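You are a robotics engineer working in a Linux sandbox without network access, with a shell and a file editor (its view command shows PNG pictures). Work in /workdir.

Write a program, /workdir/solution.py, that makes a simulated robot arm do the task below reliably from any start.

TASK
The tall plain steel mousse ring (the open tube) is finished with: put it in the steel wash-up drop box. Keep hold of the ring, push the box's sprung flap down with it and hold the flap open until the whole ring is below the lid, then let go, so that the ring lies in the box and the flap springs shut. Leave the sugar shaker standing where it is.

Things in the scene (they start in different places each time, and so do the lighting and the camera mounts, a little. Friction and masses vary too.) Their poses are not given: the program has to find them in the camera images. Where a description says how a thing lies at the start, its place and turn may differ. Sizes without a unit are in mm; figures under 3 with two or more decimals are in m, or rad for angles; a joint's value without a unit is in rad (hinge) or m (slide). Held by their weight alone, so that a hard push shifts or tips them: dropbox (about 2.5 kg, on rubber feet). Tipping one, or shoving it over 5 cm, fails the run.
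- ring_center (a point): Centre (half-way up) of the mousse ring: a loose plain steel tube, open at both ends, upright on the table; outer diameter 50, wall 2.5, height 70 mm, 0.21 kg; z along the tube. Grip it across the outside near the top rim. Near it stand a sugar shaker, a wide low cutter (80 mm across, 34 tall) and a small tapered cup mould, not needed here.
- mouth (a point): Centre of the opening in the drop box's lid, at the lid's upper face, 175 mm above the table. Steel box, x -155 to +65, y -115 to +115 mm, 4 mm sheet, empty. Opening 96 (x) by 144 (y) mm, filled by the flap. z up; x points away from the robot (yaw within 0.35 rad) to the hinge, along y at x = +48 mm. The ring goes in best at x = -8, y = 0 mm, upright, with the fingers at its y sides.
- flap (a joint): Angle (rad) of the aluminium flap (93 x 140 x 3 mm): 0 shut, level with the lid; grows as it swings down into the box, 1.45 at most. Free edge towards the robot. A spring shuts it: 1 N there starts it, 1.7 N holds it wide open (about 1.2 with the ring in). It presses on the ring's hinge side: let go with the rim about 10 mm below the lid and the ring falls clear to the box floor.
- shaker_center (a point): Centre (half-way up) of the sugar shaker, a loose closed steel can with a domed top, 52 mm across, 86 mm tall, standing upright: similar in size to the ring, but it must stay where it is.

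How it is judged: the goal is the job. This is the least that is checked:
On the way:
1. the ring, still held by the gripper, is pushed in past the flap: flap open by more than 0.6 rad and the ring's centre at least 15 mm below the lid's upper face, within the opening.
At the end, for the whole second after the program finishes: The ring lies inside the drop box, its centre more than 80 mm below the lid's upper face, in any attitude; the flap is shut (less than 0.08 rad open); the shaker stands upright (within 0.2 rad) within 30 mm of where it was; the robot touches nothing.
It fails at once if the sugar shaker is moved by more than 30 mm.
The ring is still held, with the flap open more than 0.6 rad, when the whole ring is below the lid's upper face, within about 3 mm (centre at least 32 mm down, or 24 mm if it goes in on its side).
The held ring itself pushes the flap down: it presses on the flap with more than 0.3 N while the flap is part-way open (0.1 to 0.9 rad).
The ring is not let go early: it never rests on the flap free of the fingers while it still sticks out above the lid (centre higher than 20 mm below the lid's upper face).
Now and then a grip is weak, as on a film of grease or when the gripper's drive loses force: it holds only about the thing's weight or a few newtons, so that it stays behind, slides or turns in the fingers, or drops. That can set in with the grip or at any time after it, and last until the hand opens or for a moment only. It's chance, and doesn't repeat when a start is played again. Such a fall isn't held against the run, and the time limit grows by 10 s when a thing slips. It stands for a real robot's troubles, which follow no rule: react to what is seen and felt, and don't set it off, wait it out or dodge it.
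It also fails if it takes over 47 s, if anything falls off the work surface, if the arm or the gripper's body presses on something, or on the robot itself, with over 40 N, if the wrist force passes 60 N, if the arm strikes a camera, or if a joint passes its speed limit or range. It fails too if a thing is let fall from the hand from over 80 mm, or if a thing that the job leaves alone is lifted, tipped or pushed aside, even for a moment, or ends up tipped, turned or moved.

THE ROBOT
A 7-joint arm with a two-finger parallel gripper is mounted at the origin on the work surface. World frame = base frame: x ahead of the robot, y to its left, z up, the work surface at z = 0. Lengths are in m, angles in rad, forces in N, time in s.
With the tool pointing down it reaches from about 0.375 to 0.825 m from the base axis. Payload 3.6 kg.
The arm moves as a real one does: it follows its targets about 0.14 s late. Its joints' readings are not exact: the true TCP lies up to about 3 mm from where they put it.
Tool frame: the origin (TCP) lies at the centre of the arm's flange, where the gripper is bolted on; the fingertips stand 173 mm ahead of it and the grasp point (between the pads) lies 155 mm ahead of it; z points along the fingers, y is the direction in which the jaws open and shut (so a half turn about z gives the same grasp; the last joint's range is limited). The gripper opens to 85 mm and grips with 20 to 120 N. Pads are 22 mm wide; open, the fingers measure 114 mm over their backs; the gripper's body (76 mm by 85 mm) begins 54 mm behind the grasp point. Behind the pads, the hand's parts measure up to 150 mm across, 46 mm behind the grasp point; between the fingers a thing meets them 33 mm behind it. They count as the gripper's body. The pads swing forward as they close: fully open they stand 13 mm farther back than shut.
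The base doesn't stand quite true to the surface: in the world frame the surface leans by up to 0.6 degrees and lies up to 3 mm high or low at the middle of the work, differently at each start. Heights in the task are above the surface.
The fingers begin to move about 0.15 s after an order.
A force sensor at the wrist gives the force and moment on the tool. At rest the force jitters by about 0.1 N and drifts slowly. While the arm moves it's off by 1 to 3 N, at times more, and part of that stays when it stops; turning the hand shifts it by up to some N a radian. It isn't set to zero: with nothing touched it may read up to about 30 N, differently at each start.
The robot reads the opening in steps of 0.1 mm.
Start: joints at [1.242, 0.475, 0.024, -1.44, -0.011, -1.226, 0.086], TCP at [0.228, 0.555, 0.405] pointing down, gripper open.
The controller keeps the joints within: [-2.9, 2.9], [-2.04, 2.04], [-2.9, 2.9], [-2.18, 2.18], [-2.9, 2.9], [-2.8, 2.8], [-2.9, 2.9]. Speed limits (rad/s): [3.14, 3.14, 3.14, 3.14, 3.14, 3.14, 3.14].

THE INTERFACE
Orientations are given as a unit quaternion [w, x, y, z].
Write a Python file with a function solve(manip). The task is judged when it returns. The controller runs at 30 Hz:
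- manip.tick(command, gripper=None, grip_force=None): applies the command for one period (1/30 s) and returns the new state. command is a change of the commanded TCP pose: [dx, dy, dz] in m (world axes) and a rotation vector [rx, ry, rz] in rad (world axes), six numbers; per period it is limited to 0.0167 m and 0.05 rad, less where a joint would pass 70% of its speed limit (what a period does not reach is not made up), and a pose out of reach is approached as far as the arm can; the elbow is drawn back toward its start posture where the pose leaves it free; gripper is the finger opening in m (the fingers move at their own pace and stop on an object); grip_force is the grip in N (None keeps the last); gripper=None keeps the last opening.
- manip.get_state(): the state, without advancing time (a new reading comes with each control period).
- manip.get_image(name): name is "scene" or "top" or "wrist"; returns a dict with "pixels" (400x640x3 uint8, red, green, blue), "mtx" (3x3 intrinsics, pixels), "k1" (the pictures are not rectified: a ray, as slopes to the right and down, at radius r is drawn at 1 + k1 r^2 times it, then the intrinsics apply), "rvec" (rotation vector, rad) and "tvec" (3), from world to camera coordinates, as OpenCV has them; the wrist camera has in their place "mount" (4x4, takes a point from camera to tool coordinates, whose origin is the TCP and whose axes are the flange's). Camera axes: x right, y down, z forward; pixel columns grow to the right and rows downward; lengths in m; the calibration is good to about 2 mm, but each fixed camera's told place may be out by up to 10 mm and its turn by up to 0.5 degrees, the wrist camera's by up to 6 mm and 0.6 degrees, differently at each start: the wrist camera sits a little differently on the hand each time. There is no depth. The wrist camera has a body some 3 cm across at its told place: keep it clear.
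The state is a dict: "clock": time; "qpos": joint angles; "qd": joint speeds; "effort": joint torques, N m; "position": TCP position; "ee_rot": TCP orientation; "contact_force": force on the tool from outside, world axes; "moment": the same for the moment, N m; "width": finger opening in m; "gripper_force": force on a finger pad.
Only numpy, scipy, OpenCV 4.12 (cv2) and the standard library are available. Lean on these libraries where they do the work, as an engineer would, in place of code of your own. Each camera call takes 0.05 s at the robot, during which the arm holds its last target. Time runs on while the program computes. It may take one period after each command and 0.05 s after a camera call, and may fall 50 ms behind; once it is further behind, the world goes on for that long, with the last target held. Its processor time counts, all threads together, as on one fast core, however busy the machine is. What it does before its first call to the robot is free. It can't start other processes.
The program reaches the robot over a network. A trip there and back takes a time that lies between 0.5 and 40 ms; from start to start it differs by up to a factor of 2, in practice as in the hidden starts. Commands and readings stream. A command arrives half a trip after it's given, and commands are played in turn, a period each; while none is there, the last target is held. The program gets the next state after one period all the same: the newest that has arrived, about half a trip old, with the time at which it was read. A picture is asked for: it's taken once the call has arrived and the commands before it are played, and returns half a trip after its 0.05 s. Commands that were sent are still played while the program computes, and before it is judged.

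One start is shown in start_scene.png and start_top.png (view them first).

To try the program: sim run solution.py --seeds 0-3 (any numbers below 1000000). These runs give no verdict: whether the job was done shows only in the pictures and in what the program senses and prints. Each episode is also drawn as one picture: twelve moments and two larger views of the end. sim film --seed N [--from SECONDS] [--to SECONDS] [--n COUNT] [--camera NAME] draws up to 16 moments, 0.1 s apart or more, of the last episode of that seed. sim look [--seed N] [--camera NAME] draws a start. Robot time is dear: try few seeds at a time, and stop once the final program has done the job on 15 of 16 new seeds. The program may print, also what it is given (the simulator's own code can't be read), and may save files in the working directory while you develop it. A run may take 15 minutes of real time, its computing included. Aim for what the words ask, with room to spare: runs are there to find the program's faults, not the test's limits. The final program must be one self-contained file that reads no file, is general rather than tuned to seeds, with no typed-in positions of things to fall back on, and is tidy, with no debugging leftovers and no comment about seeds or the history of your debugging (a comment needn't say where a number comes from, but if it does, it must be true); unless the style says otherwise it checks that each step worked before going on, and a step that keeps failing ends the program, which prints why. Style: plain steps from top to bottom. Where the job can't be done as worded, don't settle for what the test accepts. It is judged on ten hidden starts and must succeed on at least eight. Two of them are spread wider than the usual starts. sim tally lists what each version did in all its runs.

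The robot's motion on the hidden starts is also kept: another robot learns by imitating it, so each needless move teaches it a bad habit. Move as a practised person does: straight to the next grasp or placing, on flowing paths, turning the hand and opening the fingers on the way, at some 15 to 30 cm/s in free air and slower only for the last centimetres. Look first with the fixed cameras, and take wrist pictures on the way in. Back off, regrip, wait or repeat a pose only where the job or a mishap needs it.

View /workdir/start_scene.png

View /workdir/start_top.png

```bash
cd /workdir; ls -la; sim --help; sim run --help; sim look --help; sim film --help; nproc; python3 -c "import cv2,scipy;print(cv2.__version__,scipy.__version__)"
```

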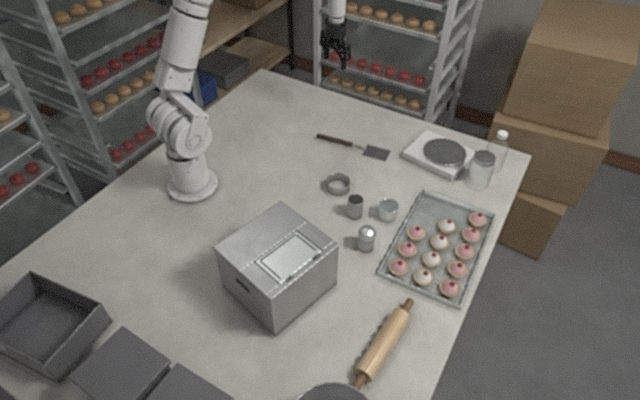

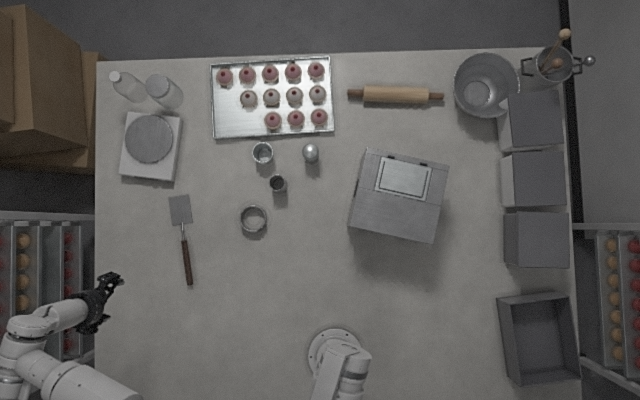

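```text
total 724
drwxr-xr-x  3 agent agent   4096 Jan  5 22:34 .
drwxr-xr-x 23 root  root    4096 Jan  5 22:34 ..
drwxr-xr-x  2 agent agent   4096 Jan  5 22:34 pics
-rw-r--r--  1 agent agent 386254 Jan  1  1970 start_scene.png
-rw-r--r--  1 agent agent 336229 Jan  1  1970 start_top.png
usage: sim [-h] {run,look,film,tally} ...

positional arguments:
  {run,look,film,tally}

options:
  -h, --help            show this help message and exit
usage: sim run [-h] [--seeds SEEDS] [--film] program

positional arguments:
  program

options:
  -h, --help     show this help message and exit
  --seeds SEEDS
  --film
usage: sim look [-h] [--seed SEED] [--camera CAMERA]

options:
  -h, --help       show this help message and exit
  --seed SEED
  --camera CAMERA
usage: sim film [-h] [--seed SEED] [--from START] [--to STOP] [--n N]
                [--camera CAMERA]

options:
  -h, --help       show this help message and exit
  --seed SEED
  --from START
  --to STOP
  --n N
  --camera CAMERA
4
4.12.0 1.16.1
```

```bash
cd /workdir; for s in 0 1 2; do sim look --seed $s; done; sim look --seed 0 --camera wrist; sim look --seed 0 --camera top; ls -la pics; sim tally
```

```text
picture: /workdir/pics/look_1.png
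picture: /workdir/pics/look_2.png
picture: /workdir/pics/look_3.png
picture: /workdir/pics/look_4.png
picture: /workdir/pics/look_5.png
total 1800
drwxr-xr-x 2 agent agent   4096 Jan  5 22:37 .
drwxr-xr-x 3 agent agent   4096 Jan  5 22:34 ..
-rw-r--r-- 1 agent agent 389877 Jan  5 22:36 look_1.png
-rw-r--r-- 1 agent agent 390545 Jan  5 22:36 look_2.png
-rw-r--r-- 1 agent agent 389592 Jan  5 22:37 look_3.png
-rw-r--r-- 1 agent agent 318572 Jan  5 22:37 look_4.png
-rw-r--r-- 1 agent agent 335387 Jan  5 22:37 look_5.png
no runs yet
```

```bash
cd /workdir; mkdir -p data; cat > cap.py <<'E'
import pickle, time, os, numpy as np
def solve(manip):
    d={n:manip.get_image(n) for n in ("top","scene","wrist")}
    d["state"]=manip.get_state()
    tag=int(d["top"]["pixels"].astype(int).sum())
    pickle.dump(d,open(f"/workdir/data/cap_{tag}.pkl","wb"))
    print("tag",tag)
    np.set_printoptions(precision=4,suppress=True)
    for n in ("top","scene","wrist"): print(n,{k:v for k,v in d[n].items() if k!="pixels"})
    print(d["state"])
E
time sim run cap.py --seeds 0-1; ls data pics
```

View /workdir/pics/look_4.png

```text
seed 0: ran (1.55 s)
  peaks (forces smoothed over 0.04 s; joint_speed as a share of its limit): {'wrist_N': 0.01, 'joint_speed': 0.0}
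  printed:
    tag 77579071
    top {'mtx': array([[413.7899,   0.    , 321.2868],
           [  0.    , 413.7899, 198.7864],
           [  0.    ,   0.    ,   1.    ]]), 'k1': -0.018574486421751454, 'rvec': array([ 2.1714, -2.1939,  0.0759]), 'tvec': array([0.0092, 0.4992, 1.2495])}
    scene {'mtx': array([[467.6534,   0.    , 319.4662],
           [  0.    , 467.6534, 204.0274],
           [  0.    ,   0.    ,   1.    ]]), 'k1': 0.017650471348615738, 'rvec': array([ 2.3228,  0.599 , -0.2346]), 'tvec': array([-0.425 , -0.0562,  1.5964])}
    wrist {'mtx': array([[291.2084,   0.    , 317.5049],
           [  0.    , 291.2084, 197.2951],
           [  0.    ,   0.    ,   1.    ]]), 'k1': -0.03944445543250862, 'mount': array([[-0.0003, -0.9538, -0.3004,  0.0758],
           [ 1.    , -0.0005,  0.0006,  0.0182],
           [-0.0007, -0.3004,  0.9538,  0.0292],
           [ 0.    ,  0.    ,  0.    ,  1.    ]])}
    {'clock': 0.2333, 'qpos': array([ 1.2405,  0.4755,  0.0265, -1.4438, -0.0115, -1.2241,  0.0842]), 'qd': array([ 0.0005,  0.0001, -0.0002,  0.0004,  0.0007, -0.0007,  0.001 ]), 'effort': array([ -0.242 , -48.4654,  -2.3491,  13.6822,  -1.6868,   0.0164,
            -0.0223]), 'position': array([0.2273, 0.5548, 0.4032]), 'ee_rot': array([-0.    ,  0.8298,  0.5581, -0.0011]), 'contact_force': array([  6.0474,  11.7617, -19.8499]), 'moment': array([ 0.2808, -0.3605, -0.1281]), 'gripper_force': 0.0, 'width': 0.085455}
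seed 1: ran (1.57 s)
  peaks (forces smoothed over 0.04 s; joint_speed as a share of its limit): {'wrist_N': 0.21, 'joint_speed': 0.0}
  printed:
    tag 79337667
    top {'mtx': array([[413.7899,   0.    , 321.2868],
           [  0.    , 413.7899, 198.7864],
           [  0.    ,   0.    ,   1.    ]]), 'k1': -0.018574486421751454, 'rvec': array([ 2.1594, -2.2034,  0.0779]), 'tvec': array([0.0337, 0.4906, 1.2652])}
    scene {'mtx': array([[467.6534,   0.    , 319.4662],
           [  0.    , 467.6534, 204.0274],
           [  0.    ,   0.    ,   1.    ]]), 'k1': 0.017650471348615738, 'rvec': array([ 2.2968,  0.5856, -0.2416]), 'tvec': array([-0.4335, -0.0521,  1.5783])}
    wrist {'mtx': array([[291.2084,   0.    , 317.5049],
           [  0.    , 291.2084, 197.2951],
           [  0.    ,   0.    ,   1.    ]]), 'k1': -0.03944445543250862, 'mount': array([[-0.0003, -0.9538, -0.3004,  0.0758],
           [ 1.    , -0.0005,  0.0006,  0.0183],
           [-0.0007, -0.3004,  0.9538,  0.0292],
           [ 0.    ,  0.    ,  0.    ,  1.    ]])}
    {'clock': 0.25, 'qpos': array([ 1.2455,  0.4755,  0.0264, -1.4438, -0.0082, -1.2255,  0.0861]), 'qd': array([ 0.002 , -0.0006,  0.0016,  0.0007,  0.0019,  0.0002,  0.0004]), 'effort': array([ -0.308 , -48.1557,  -2.4934,  13.7019,  -1.2025,   0.0654,
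             0.0125]), 'position': array([0.224 , 0.5557, 0.403 ]), 'ee_rot': array([-0.0007,  0.8293,  0.5589, -0.0025]), 'contact_force': array([  1.6805, -11.1188,  -5.5077]), 'moment': array([-0.1224,  0.0505, -0.1391]), 'gripper_force': 0.0, 'width': 0.085455}
2 run
data:
cap_77579071.pkl
cap_79337667.pkl

pics:
look_1.png
look_2.png
look_3.png
look_4.png
look_5.png

real	0m3.752s
user	0m0.038s
sys	0m0.013s
```

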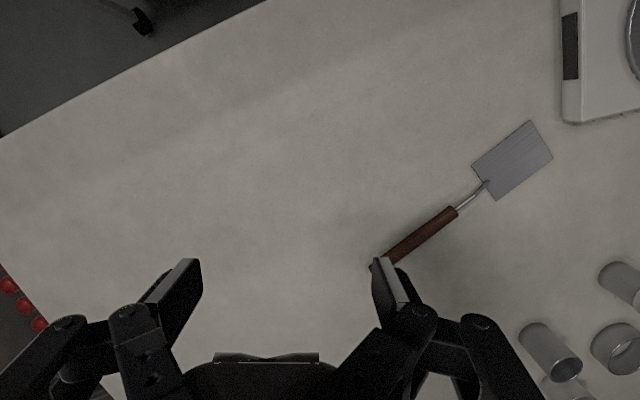

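```bash
cd /workdir; sed -i '/np.set_printoptions/,$d' cap.py; mv data/cap_77579071.pkl data/s0.pkl; mv data/cap_79337667.pkl data/s1.pkl
sim run cap.py --seeds 2-23 > cap.log; awk '/^seed/{s=$2; sub(":","",s)} /tag/{print "mv data/cap_"$2".pkl data/s"s".pkl"}' cap.log | sh; ls data
cat > mont.py <<'E'
import pickle,cv2,numpy as np
for cam in("top","scene"):
  for k in range(2):
    ims=[pickle.load(open(f"data/s{s}.pkl","rb"))[cam]["pixels"][:,:,::-1].copy() for s in range(12*k,12*k+12)]
    for i,m in enumerate(ims): cv2.putText(m,str(12*k+i),(5,25),0,0.8,(0,255,255),2)
    cv2.imwrite(f"pics/m_{cam}{k}.png",np.vstack([np.hstack(ims[i:i+3]) for i in range(0,12,3)]))
E
python3 mont.py
```

View /workdir/pics/m_top0.png

View /workdir/pics/m_scene0.png

View /workdir/pics/m_top1.png

```text
s0.pkl
s1.pkl
s10.pkl
s11.pkl
s12.pkl
s13.pkl
s14.pkl
s15.pkl
s16.pkl
s17.pkl
s18.pkl
s19.pkl
s2.pkl
s20.pkl
s21.pkl
s22.pkl
s23.pkl
s3.pkl
s4.pkl
s5.pkl
s6.pkl
s7.pkl
s8.pkl
s9.pkl
```

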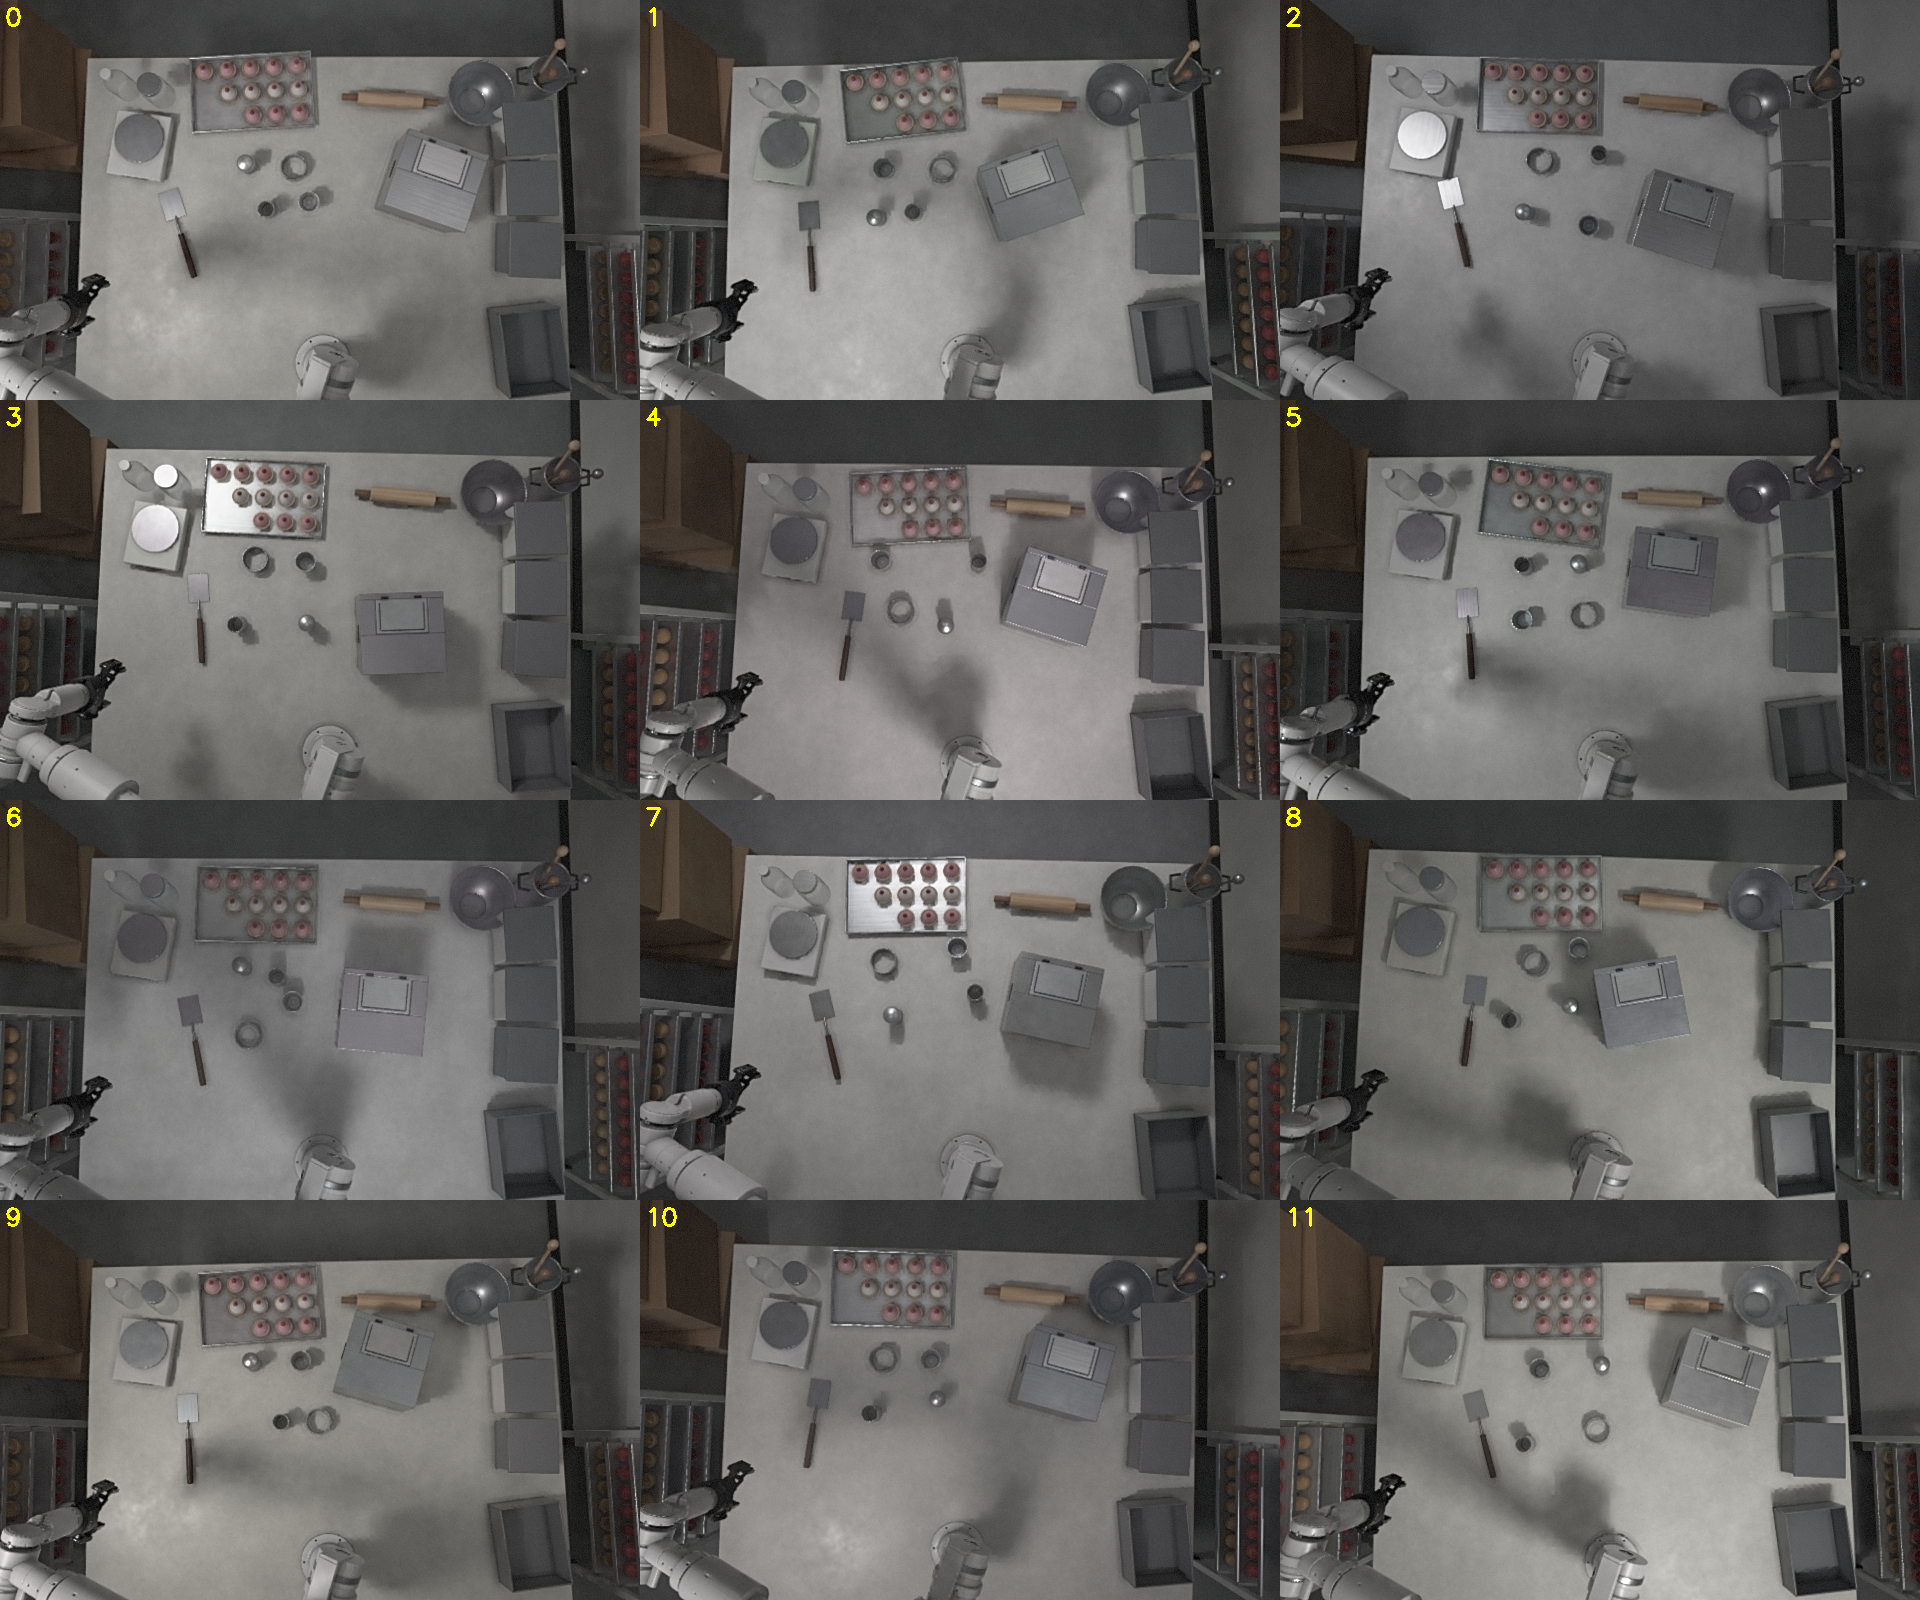

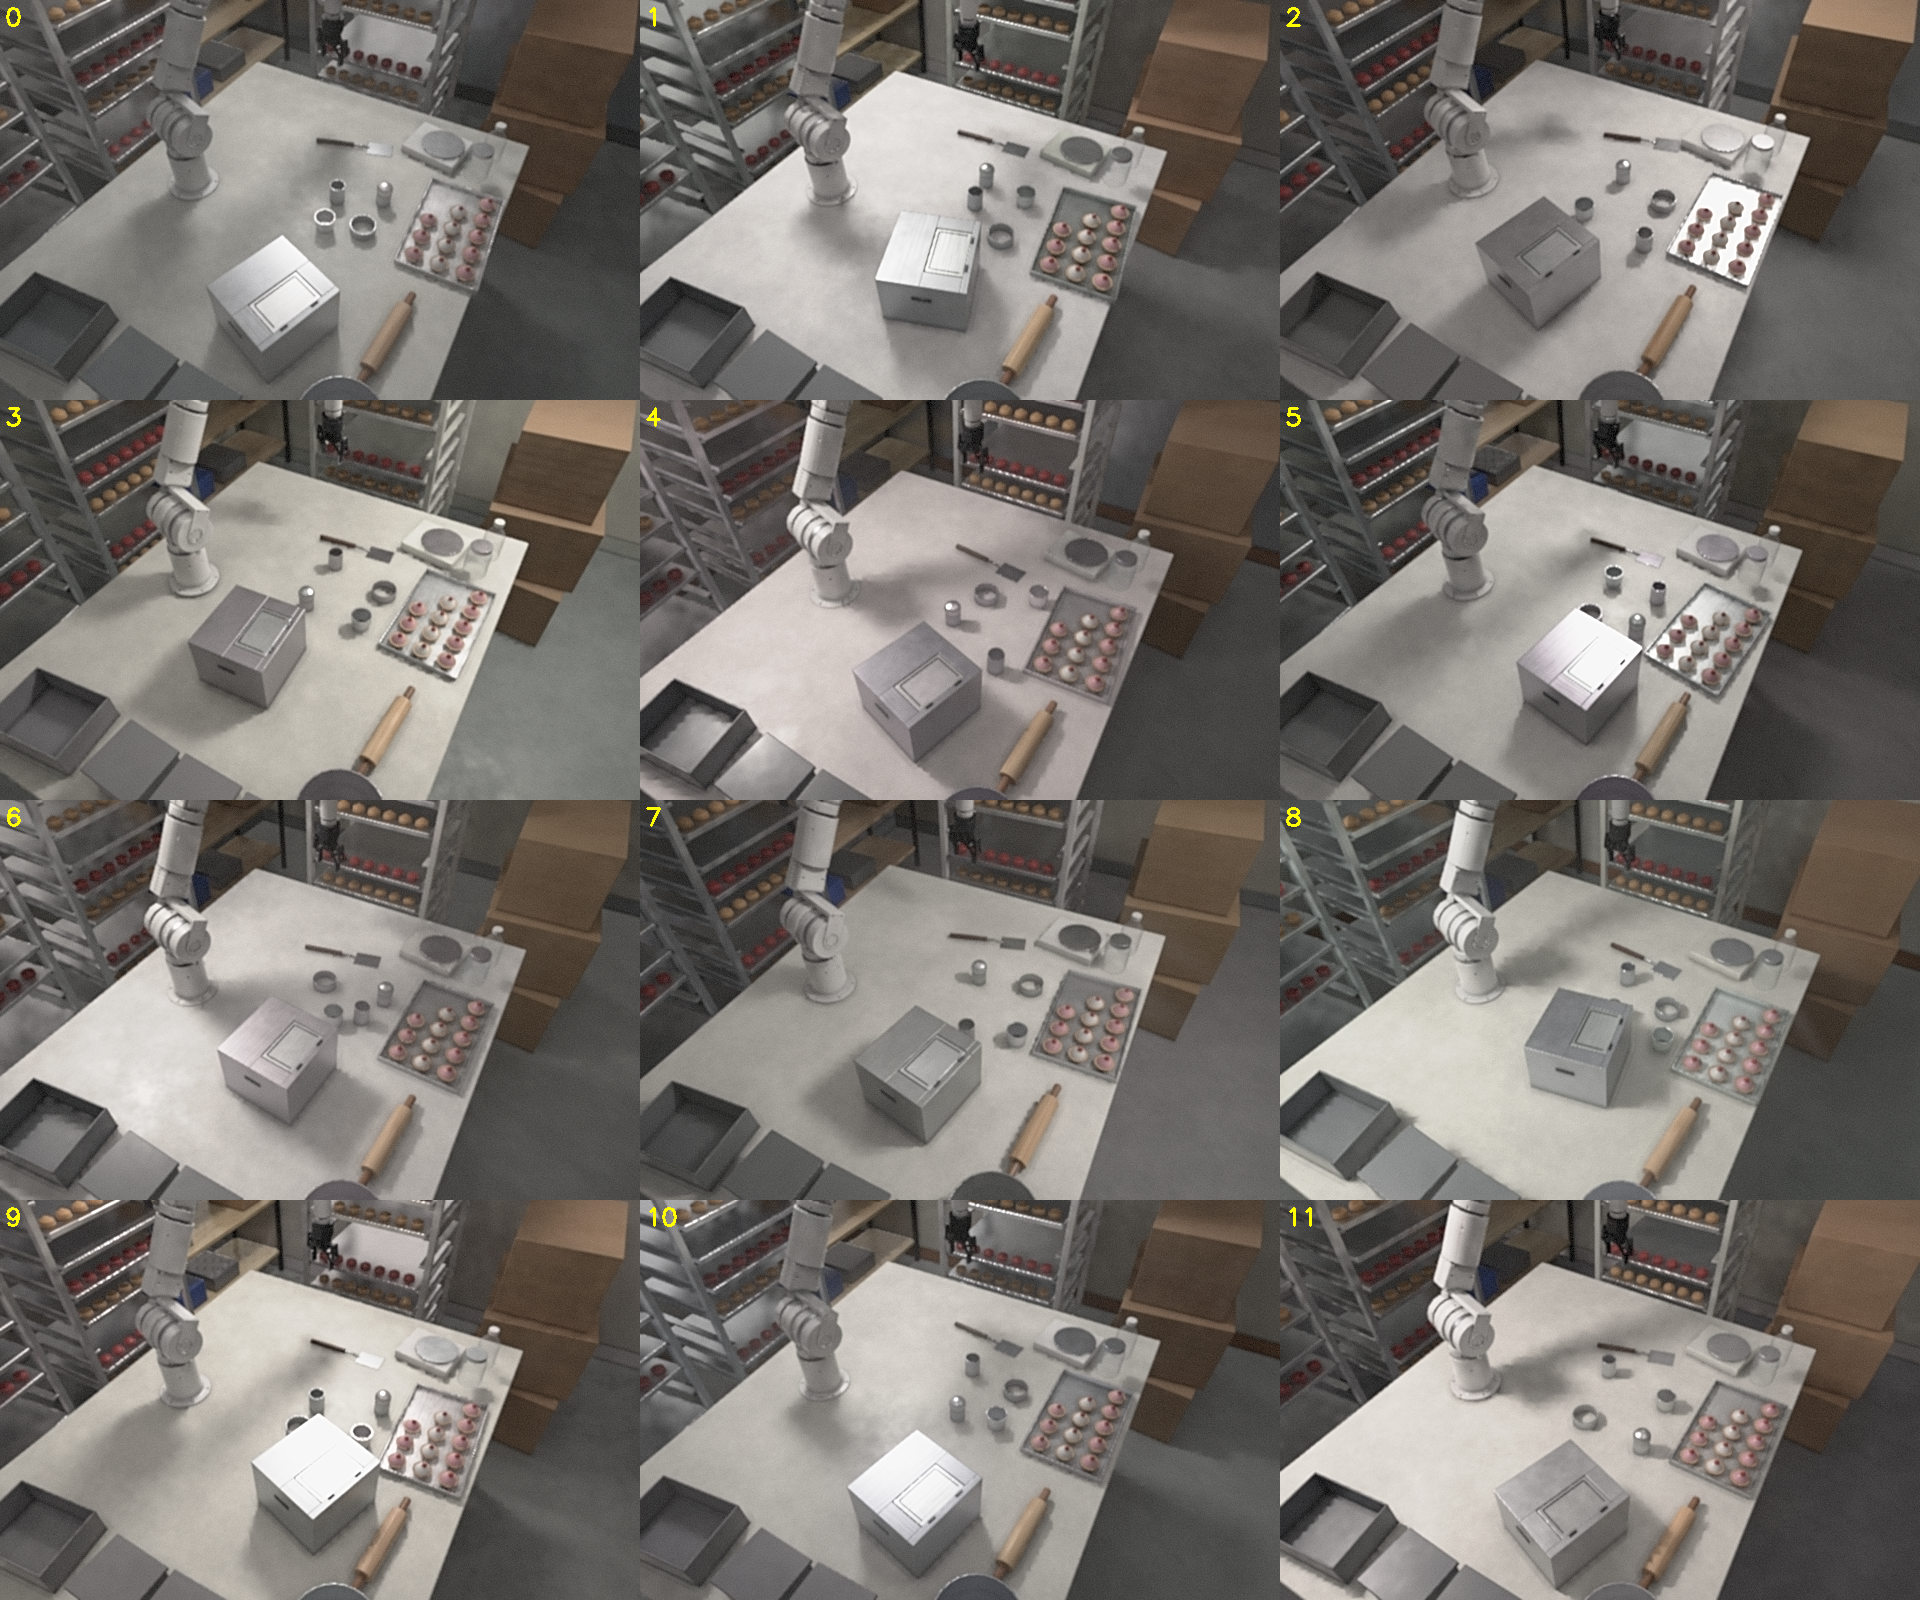

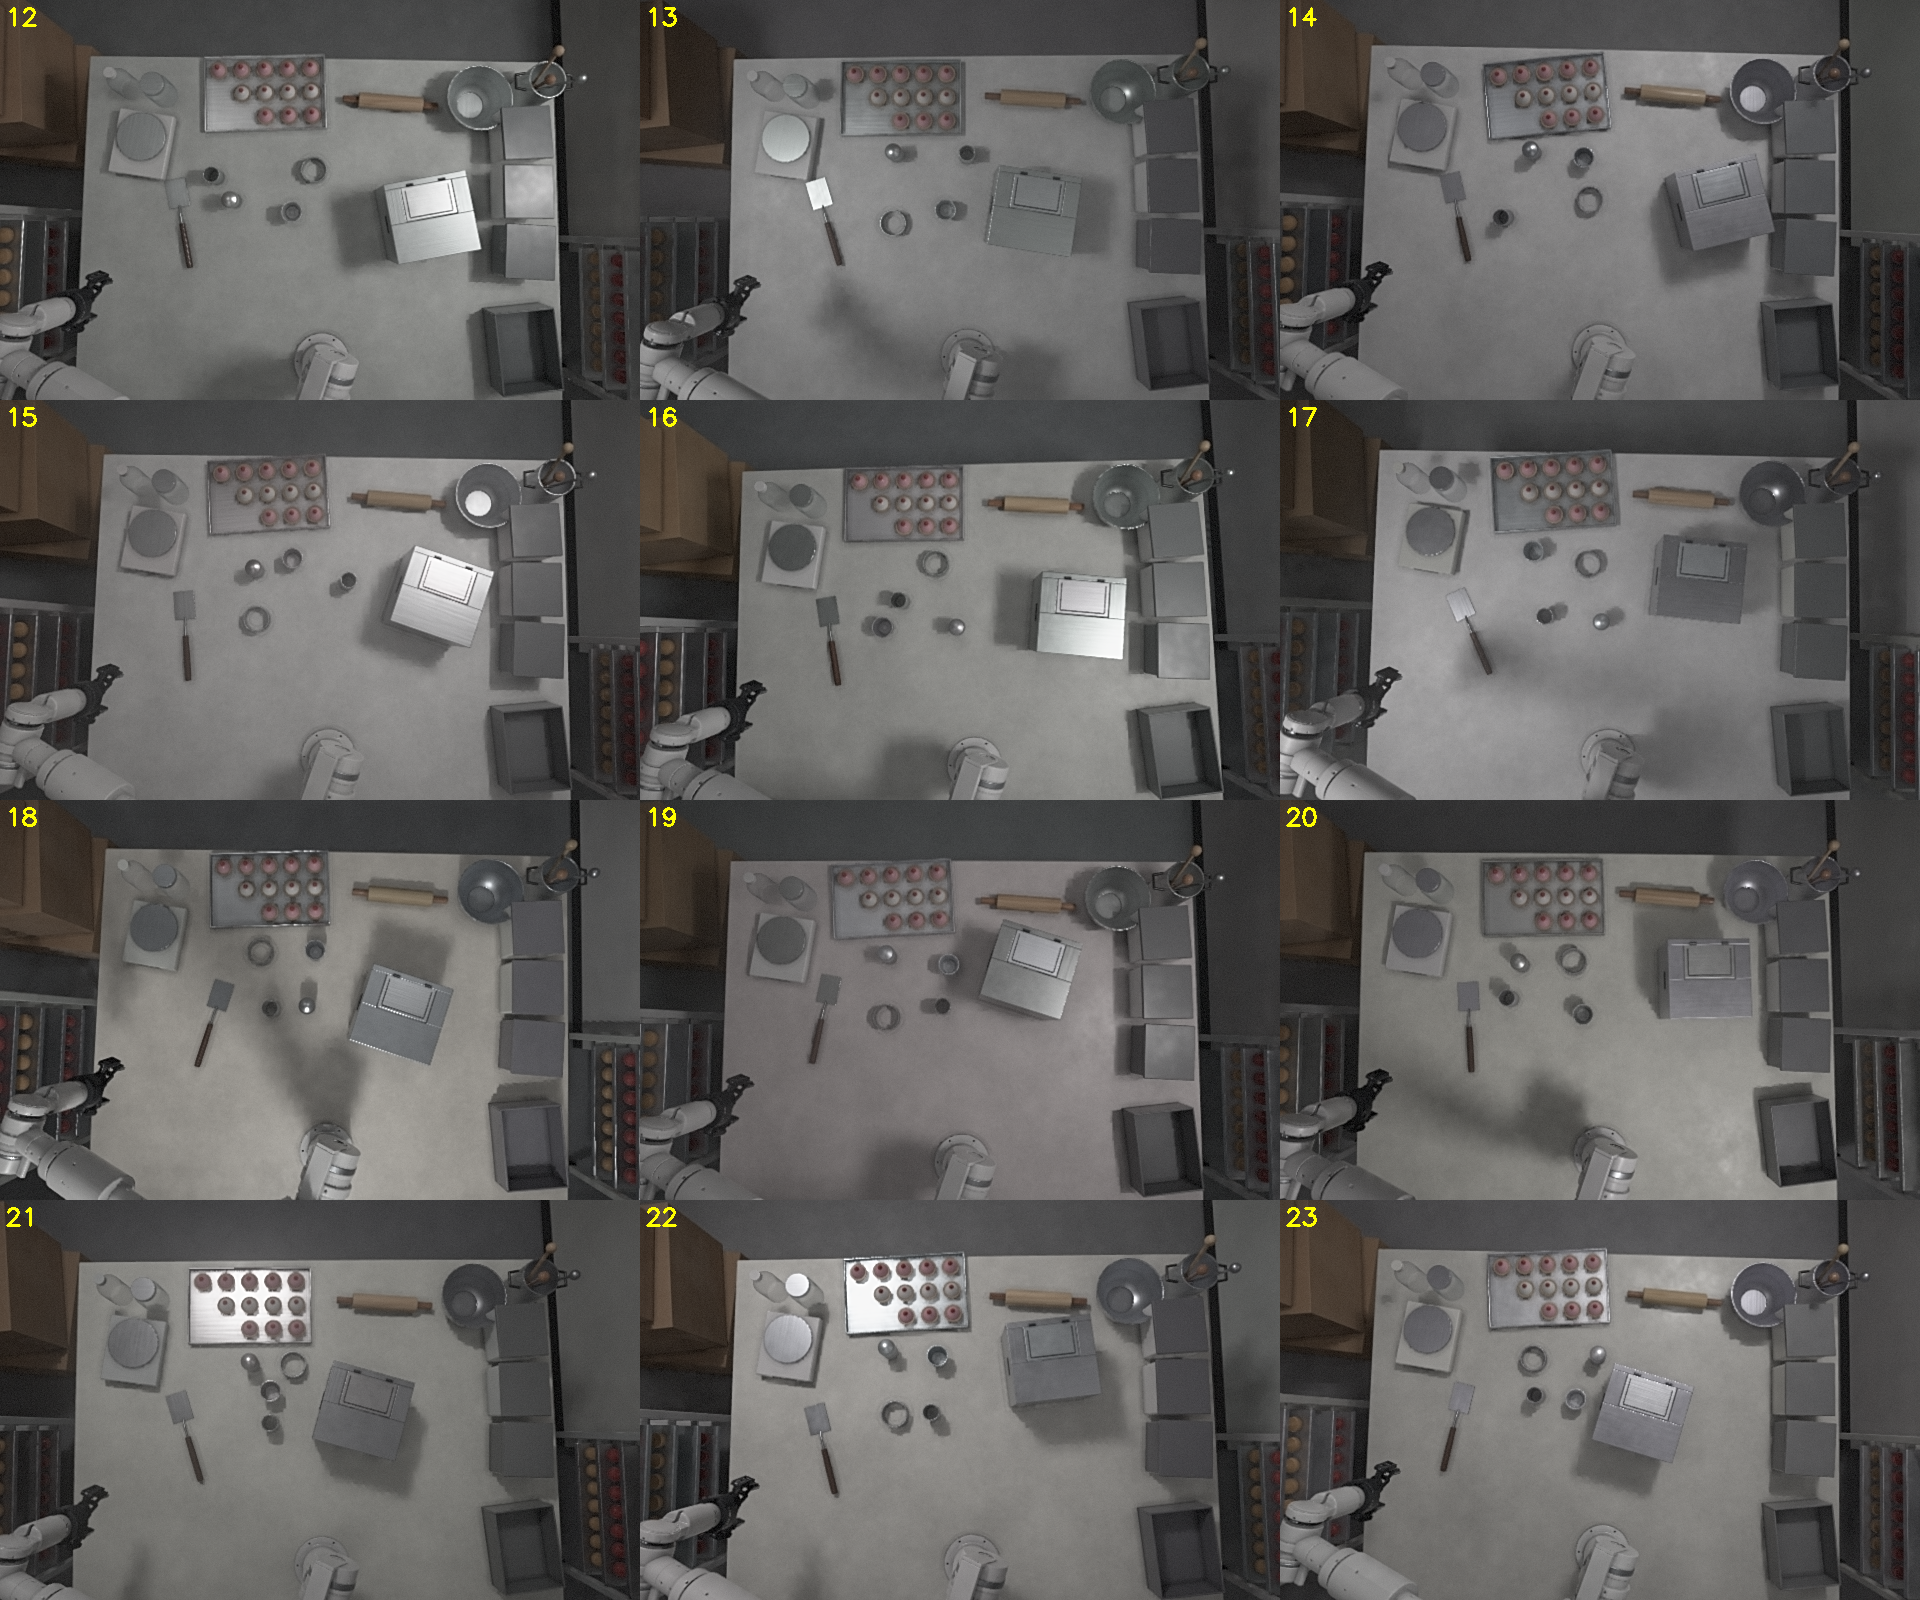

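```bash
cd /workdir; cat > common.py <<'E'
import pickle,cv2,numpy as np
from scipy.spatial.transform import Rotation as Rot
def load(s): return pickle.load(open(f"data/s{s}.pkl","rb"))
def proj(im,P):
    R=cv2.Rodrigues(np.array(im["rvec"]))[0]; c=P@R.T+im["tvec"]; s=c[...,:2]/c[...,2:]
    s=s*(1+im["k1"]*(s**2).sum(-1,keepdims=True)); K=im["mtx"]
    return s*[K[0,0],K[1,1]]+K[:2,2]
def ortho(im,z,x0,x1,y0,y1,res):
    X,Y=np.meshgrid(np.arange(x1,x0,-res),np.arange(y1,y0,-res),indexing="ij")
    uv=proj(im,np.stack([X,Y,0*X+z],-1)).astype(np.float32)
    return cv2.remap(im["pixels"][:,:,::-1].copy(),uv,None,cv2.INTER_CUBIC)
def grid(ims,n): 
    ims=list(ims)
    while len(ims)%n: ims.append(0*ims[0])
    return np.vstack([np.hstack(ims[i:i+n]) for i in range(0,len(ims),n)])
E
cat > v1.py <<'E'
from common import *
for n in("top","scene"):
    im=load(0)[n]; R=cv2.Rodrigues(im["rvec"])[0]; print(n,-R.T@im["tvec"])
cv2.imwrite("pics/a.png",cv2.convertScaleAbs(grid([ortho(load(s)["top"],0.07,0.3,0.7,-0.1,0.4,0.001) for s in range(12)],3),alpha=1.4))
cv2.imwrite("pics/b.png",grid([ortho(load(s)["top"],0.175,0.25,0.72,-0.45,0.05,0.0008) for s in (0,2,6,12,17,21)],3))
E
python3 v1.py
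```

View /workdir/pics/a.png

View /workdir/pics/b.png

```text
top [4.06924531e-01 2.78633340e-04 1.28259072e+00]
scene [ 0.91821893 -0.79075431  1.12416662]
```

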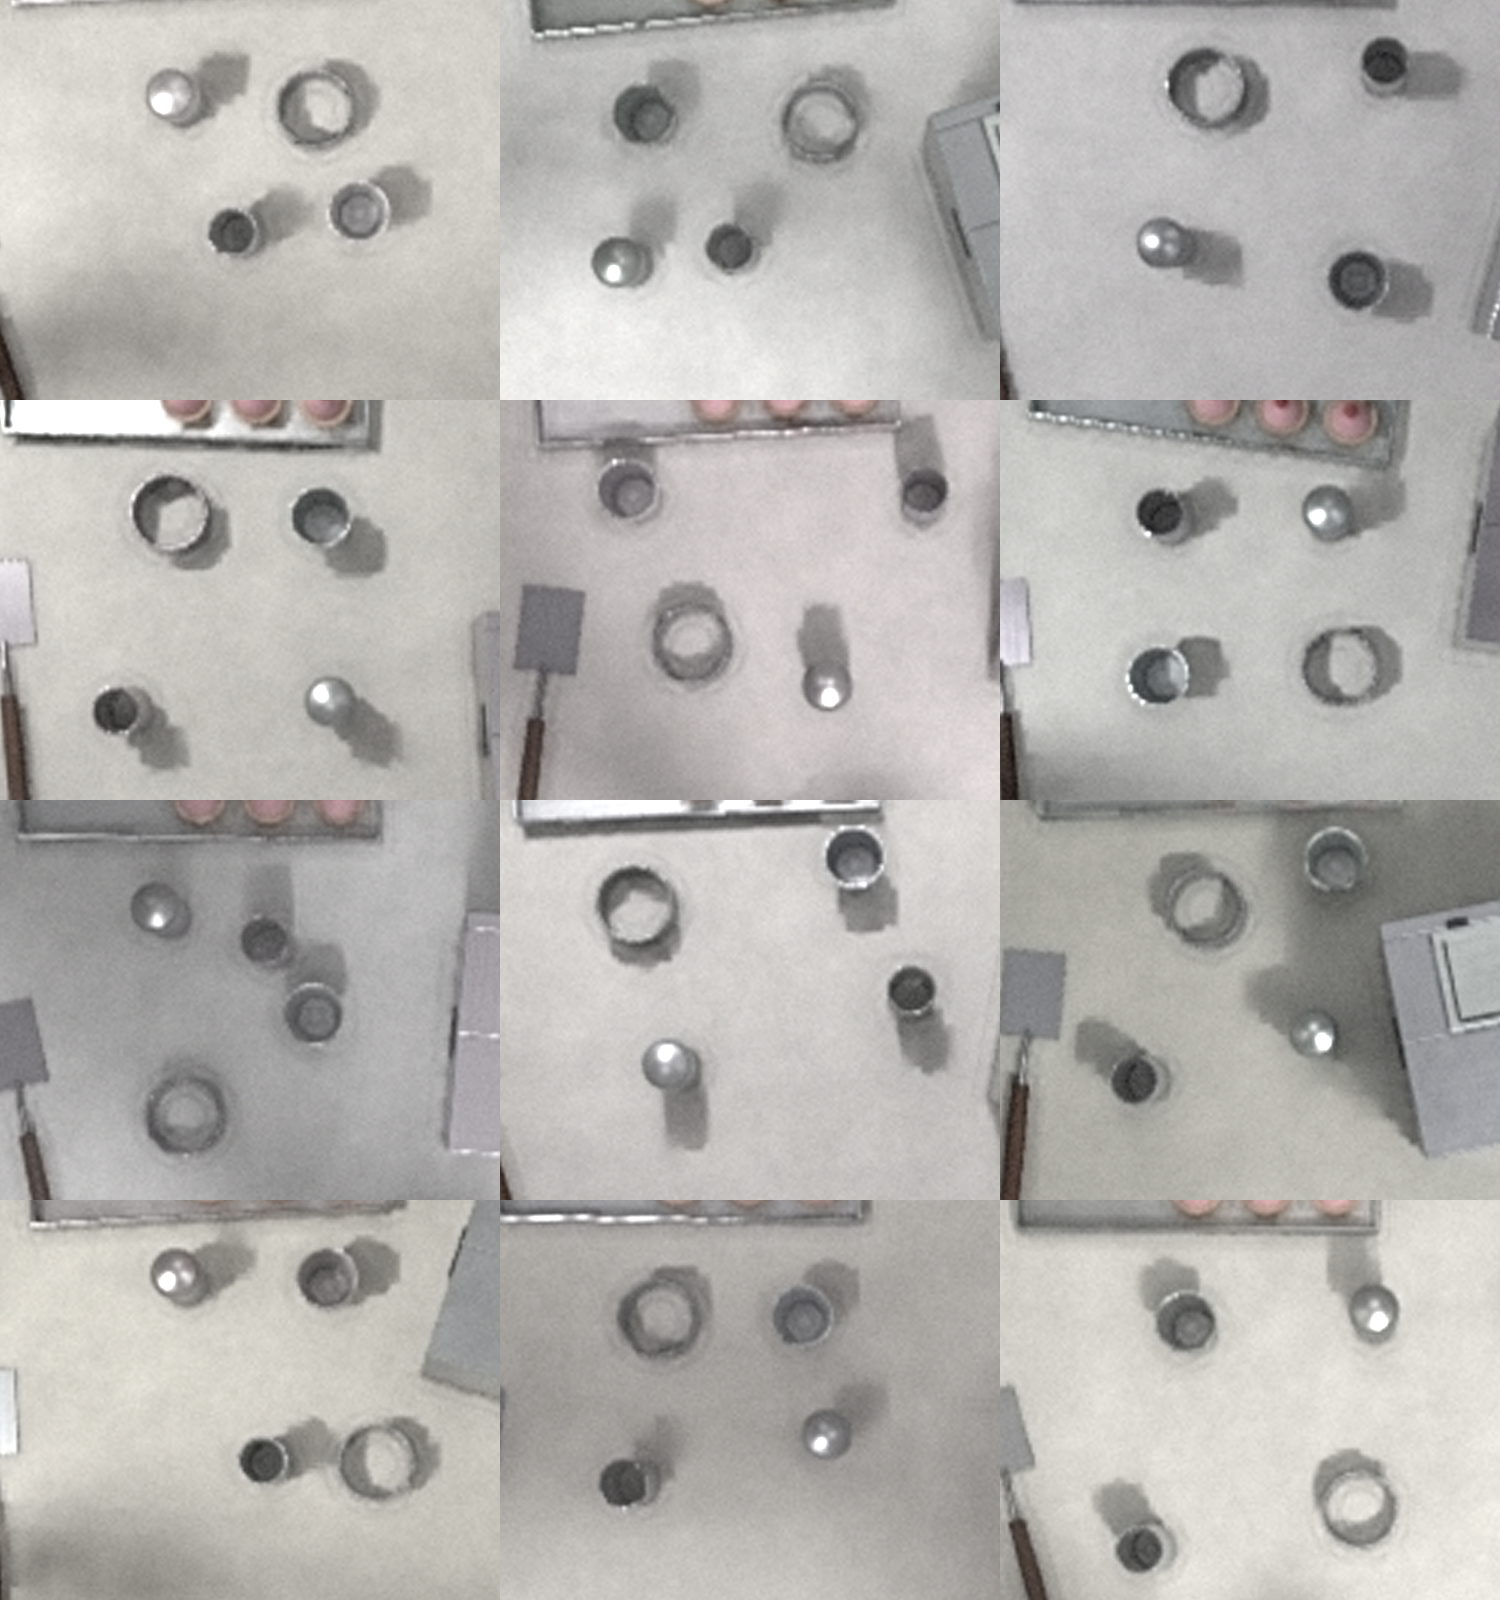

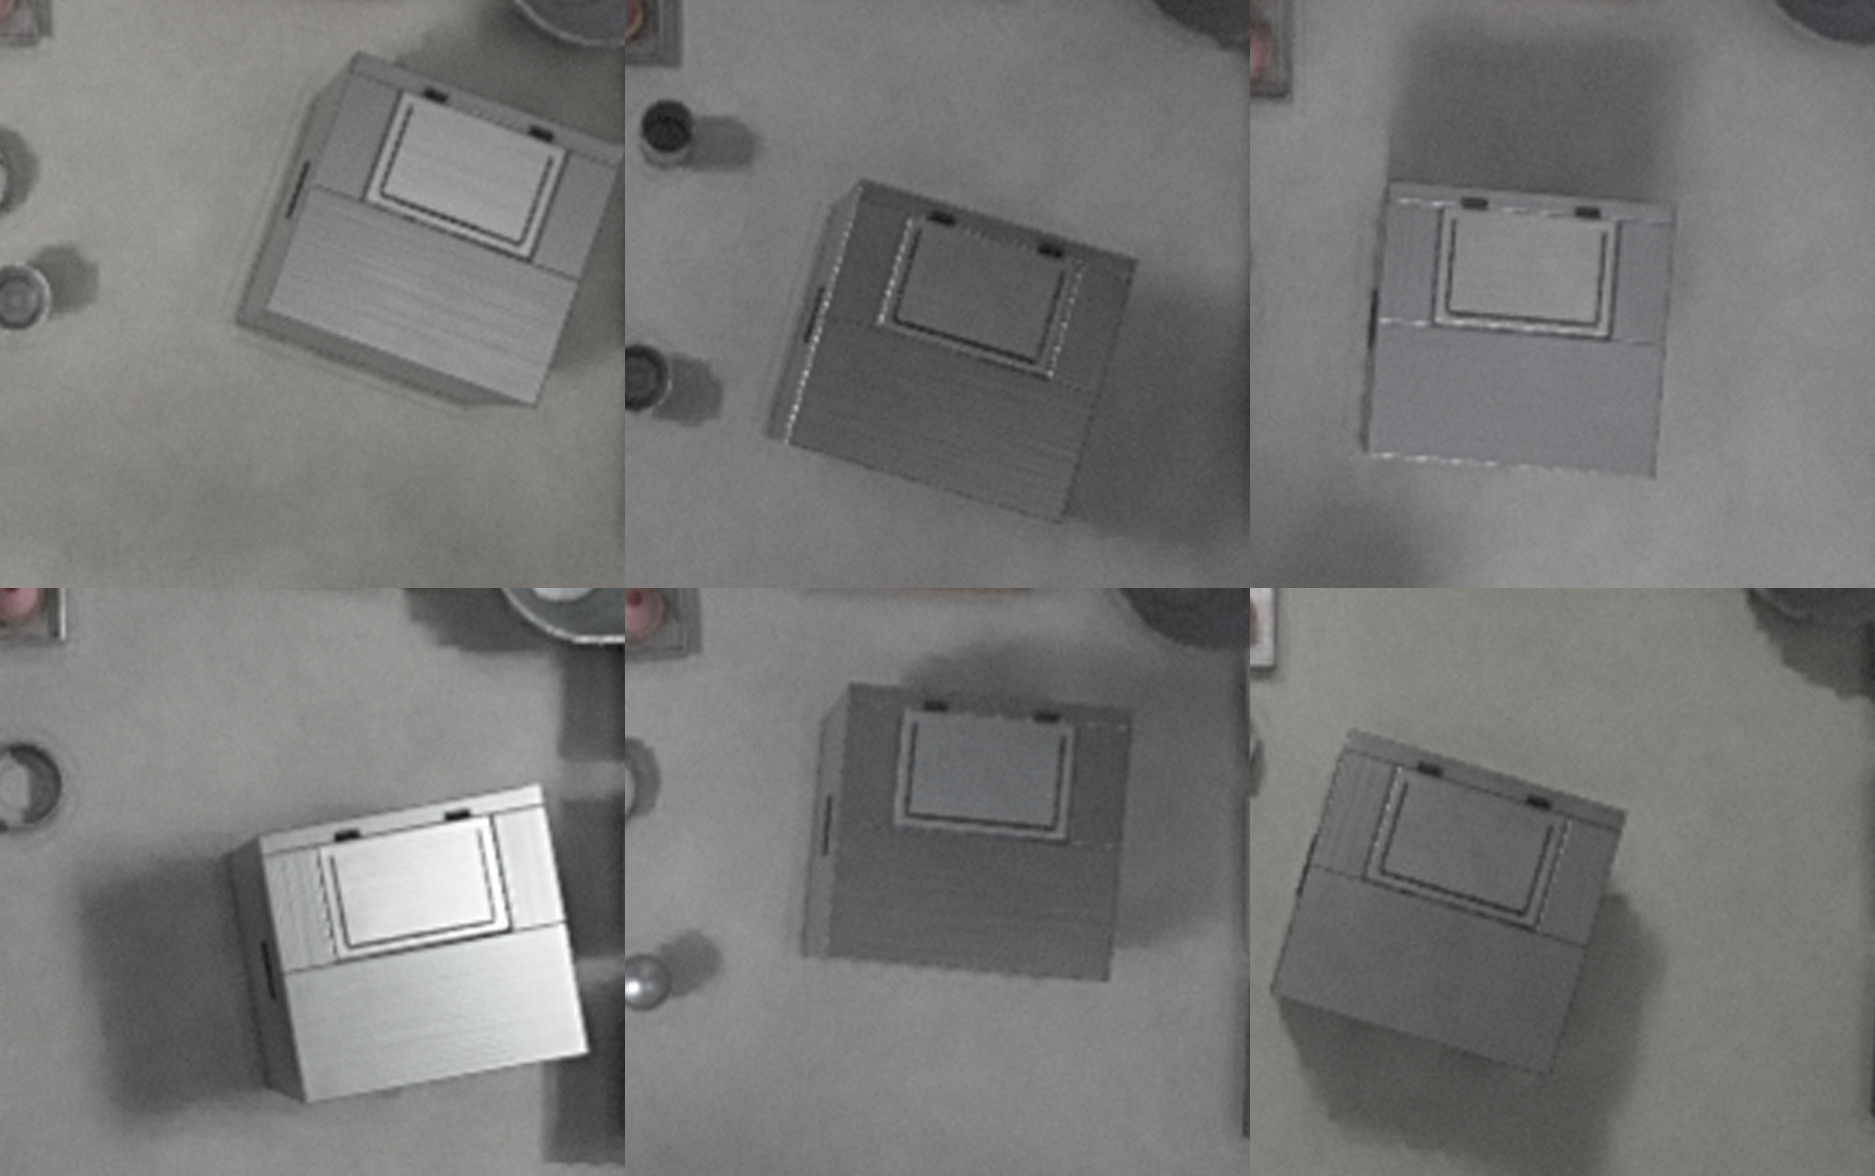

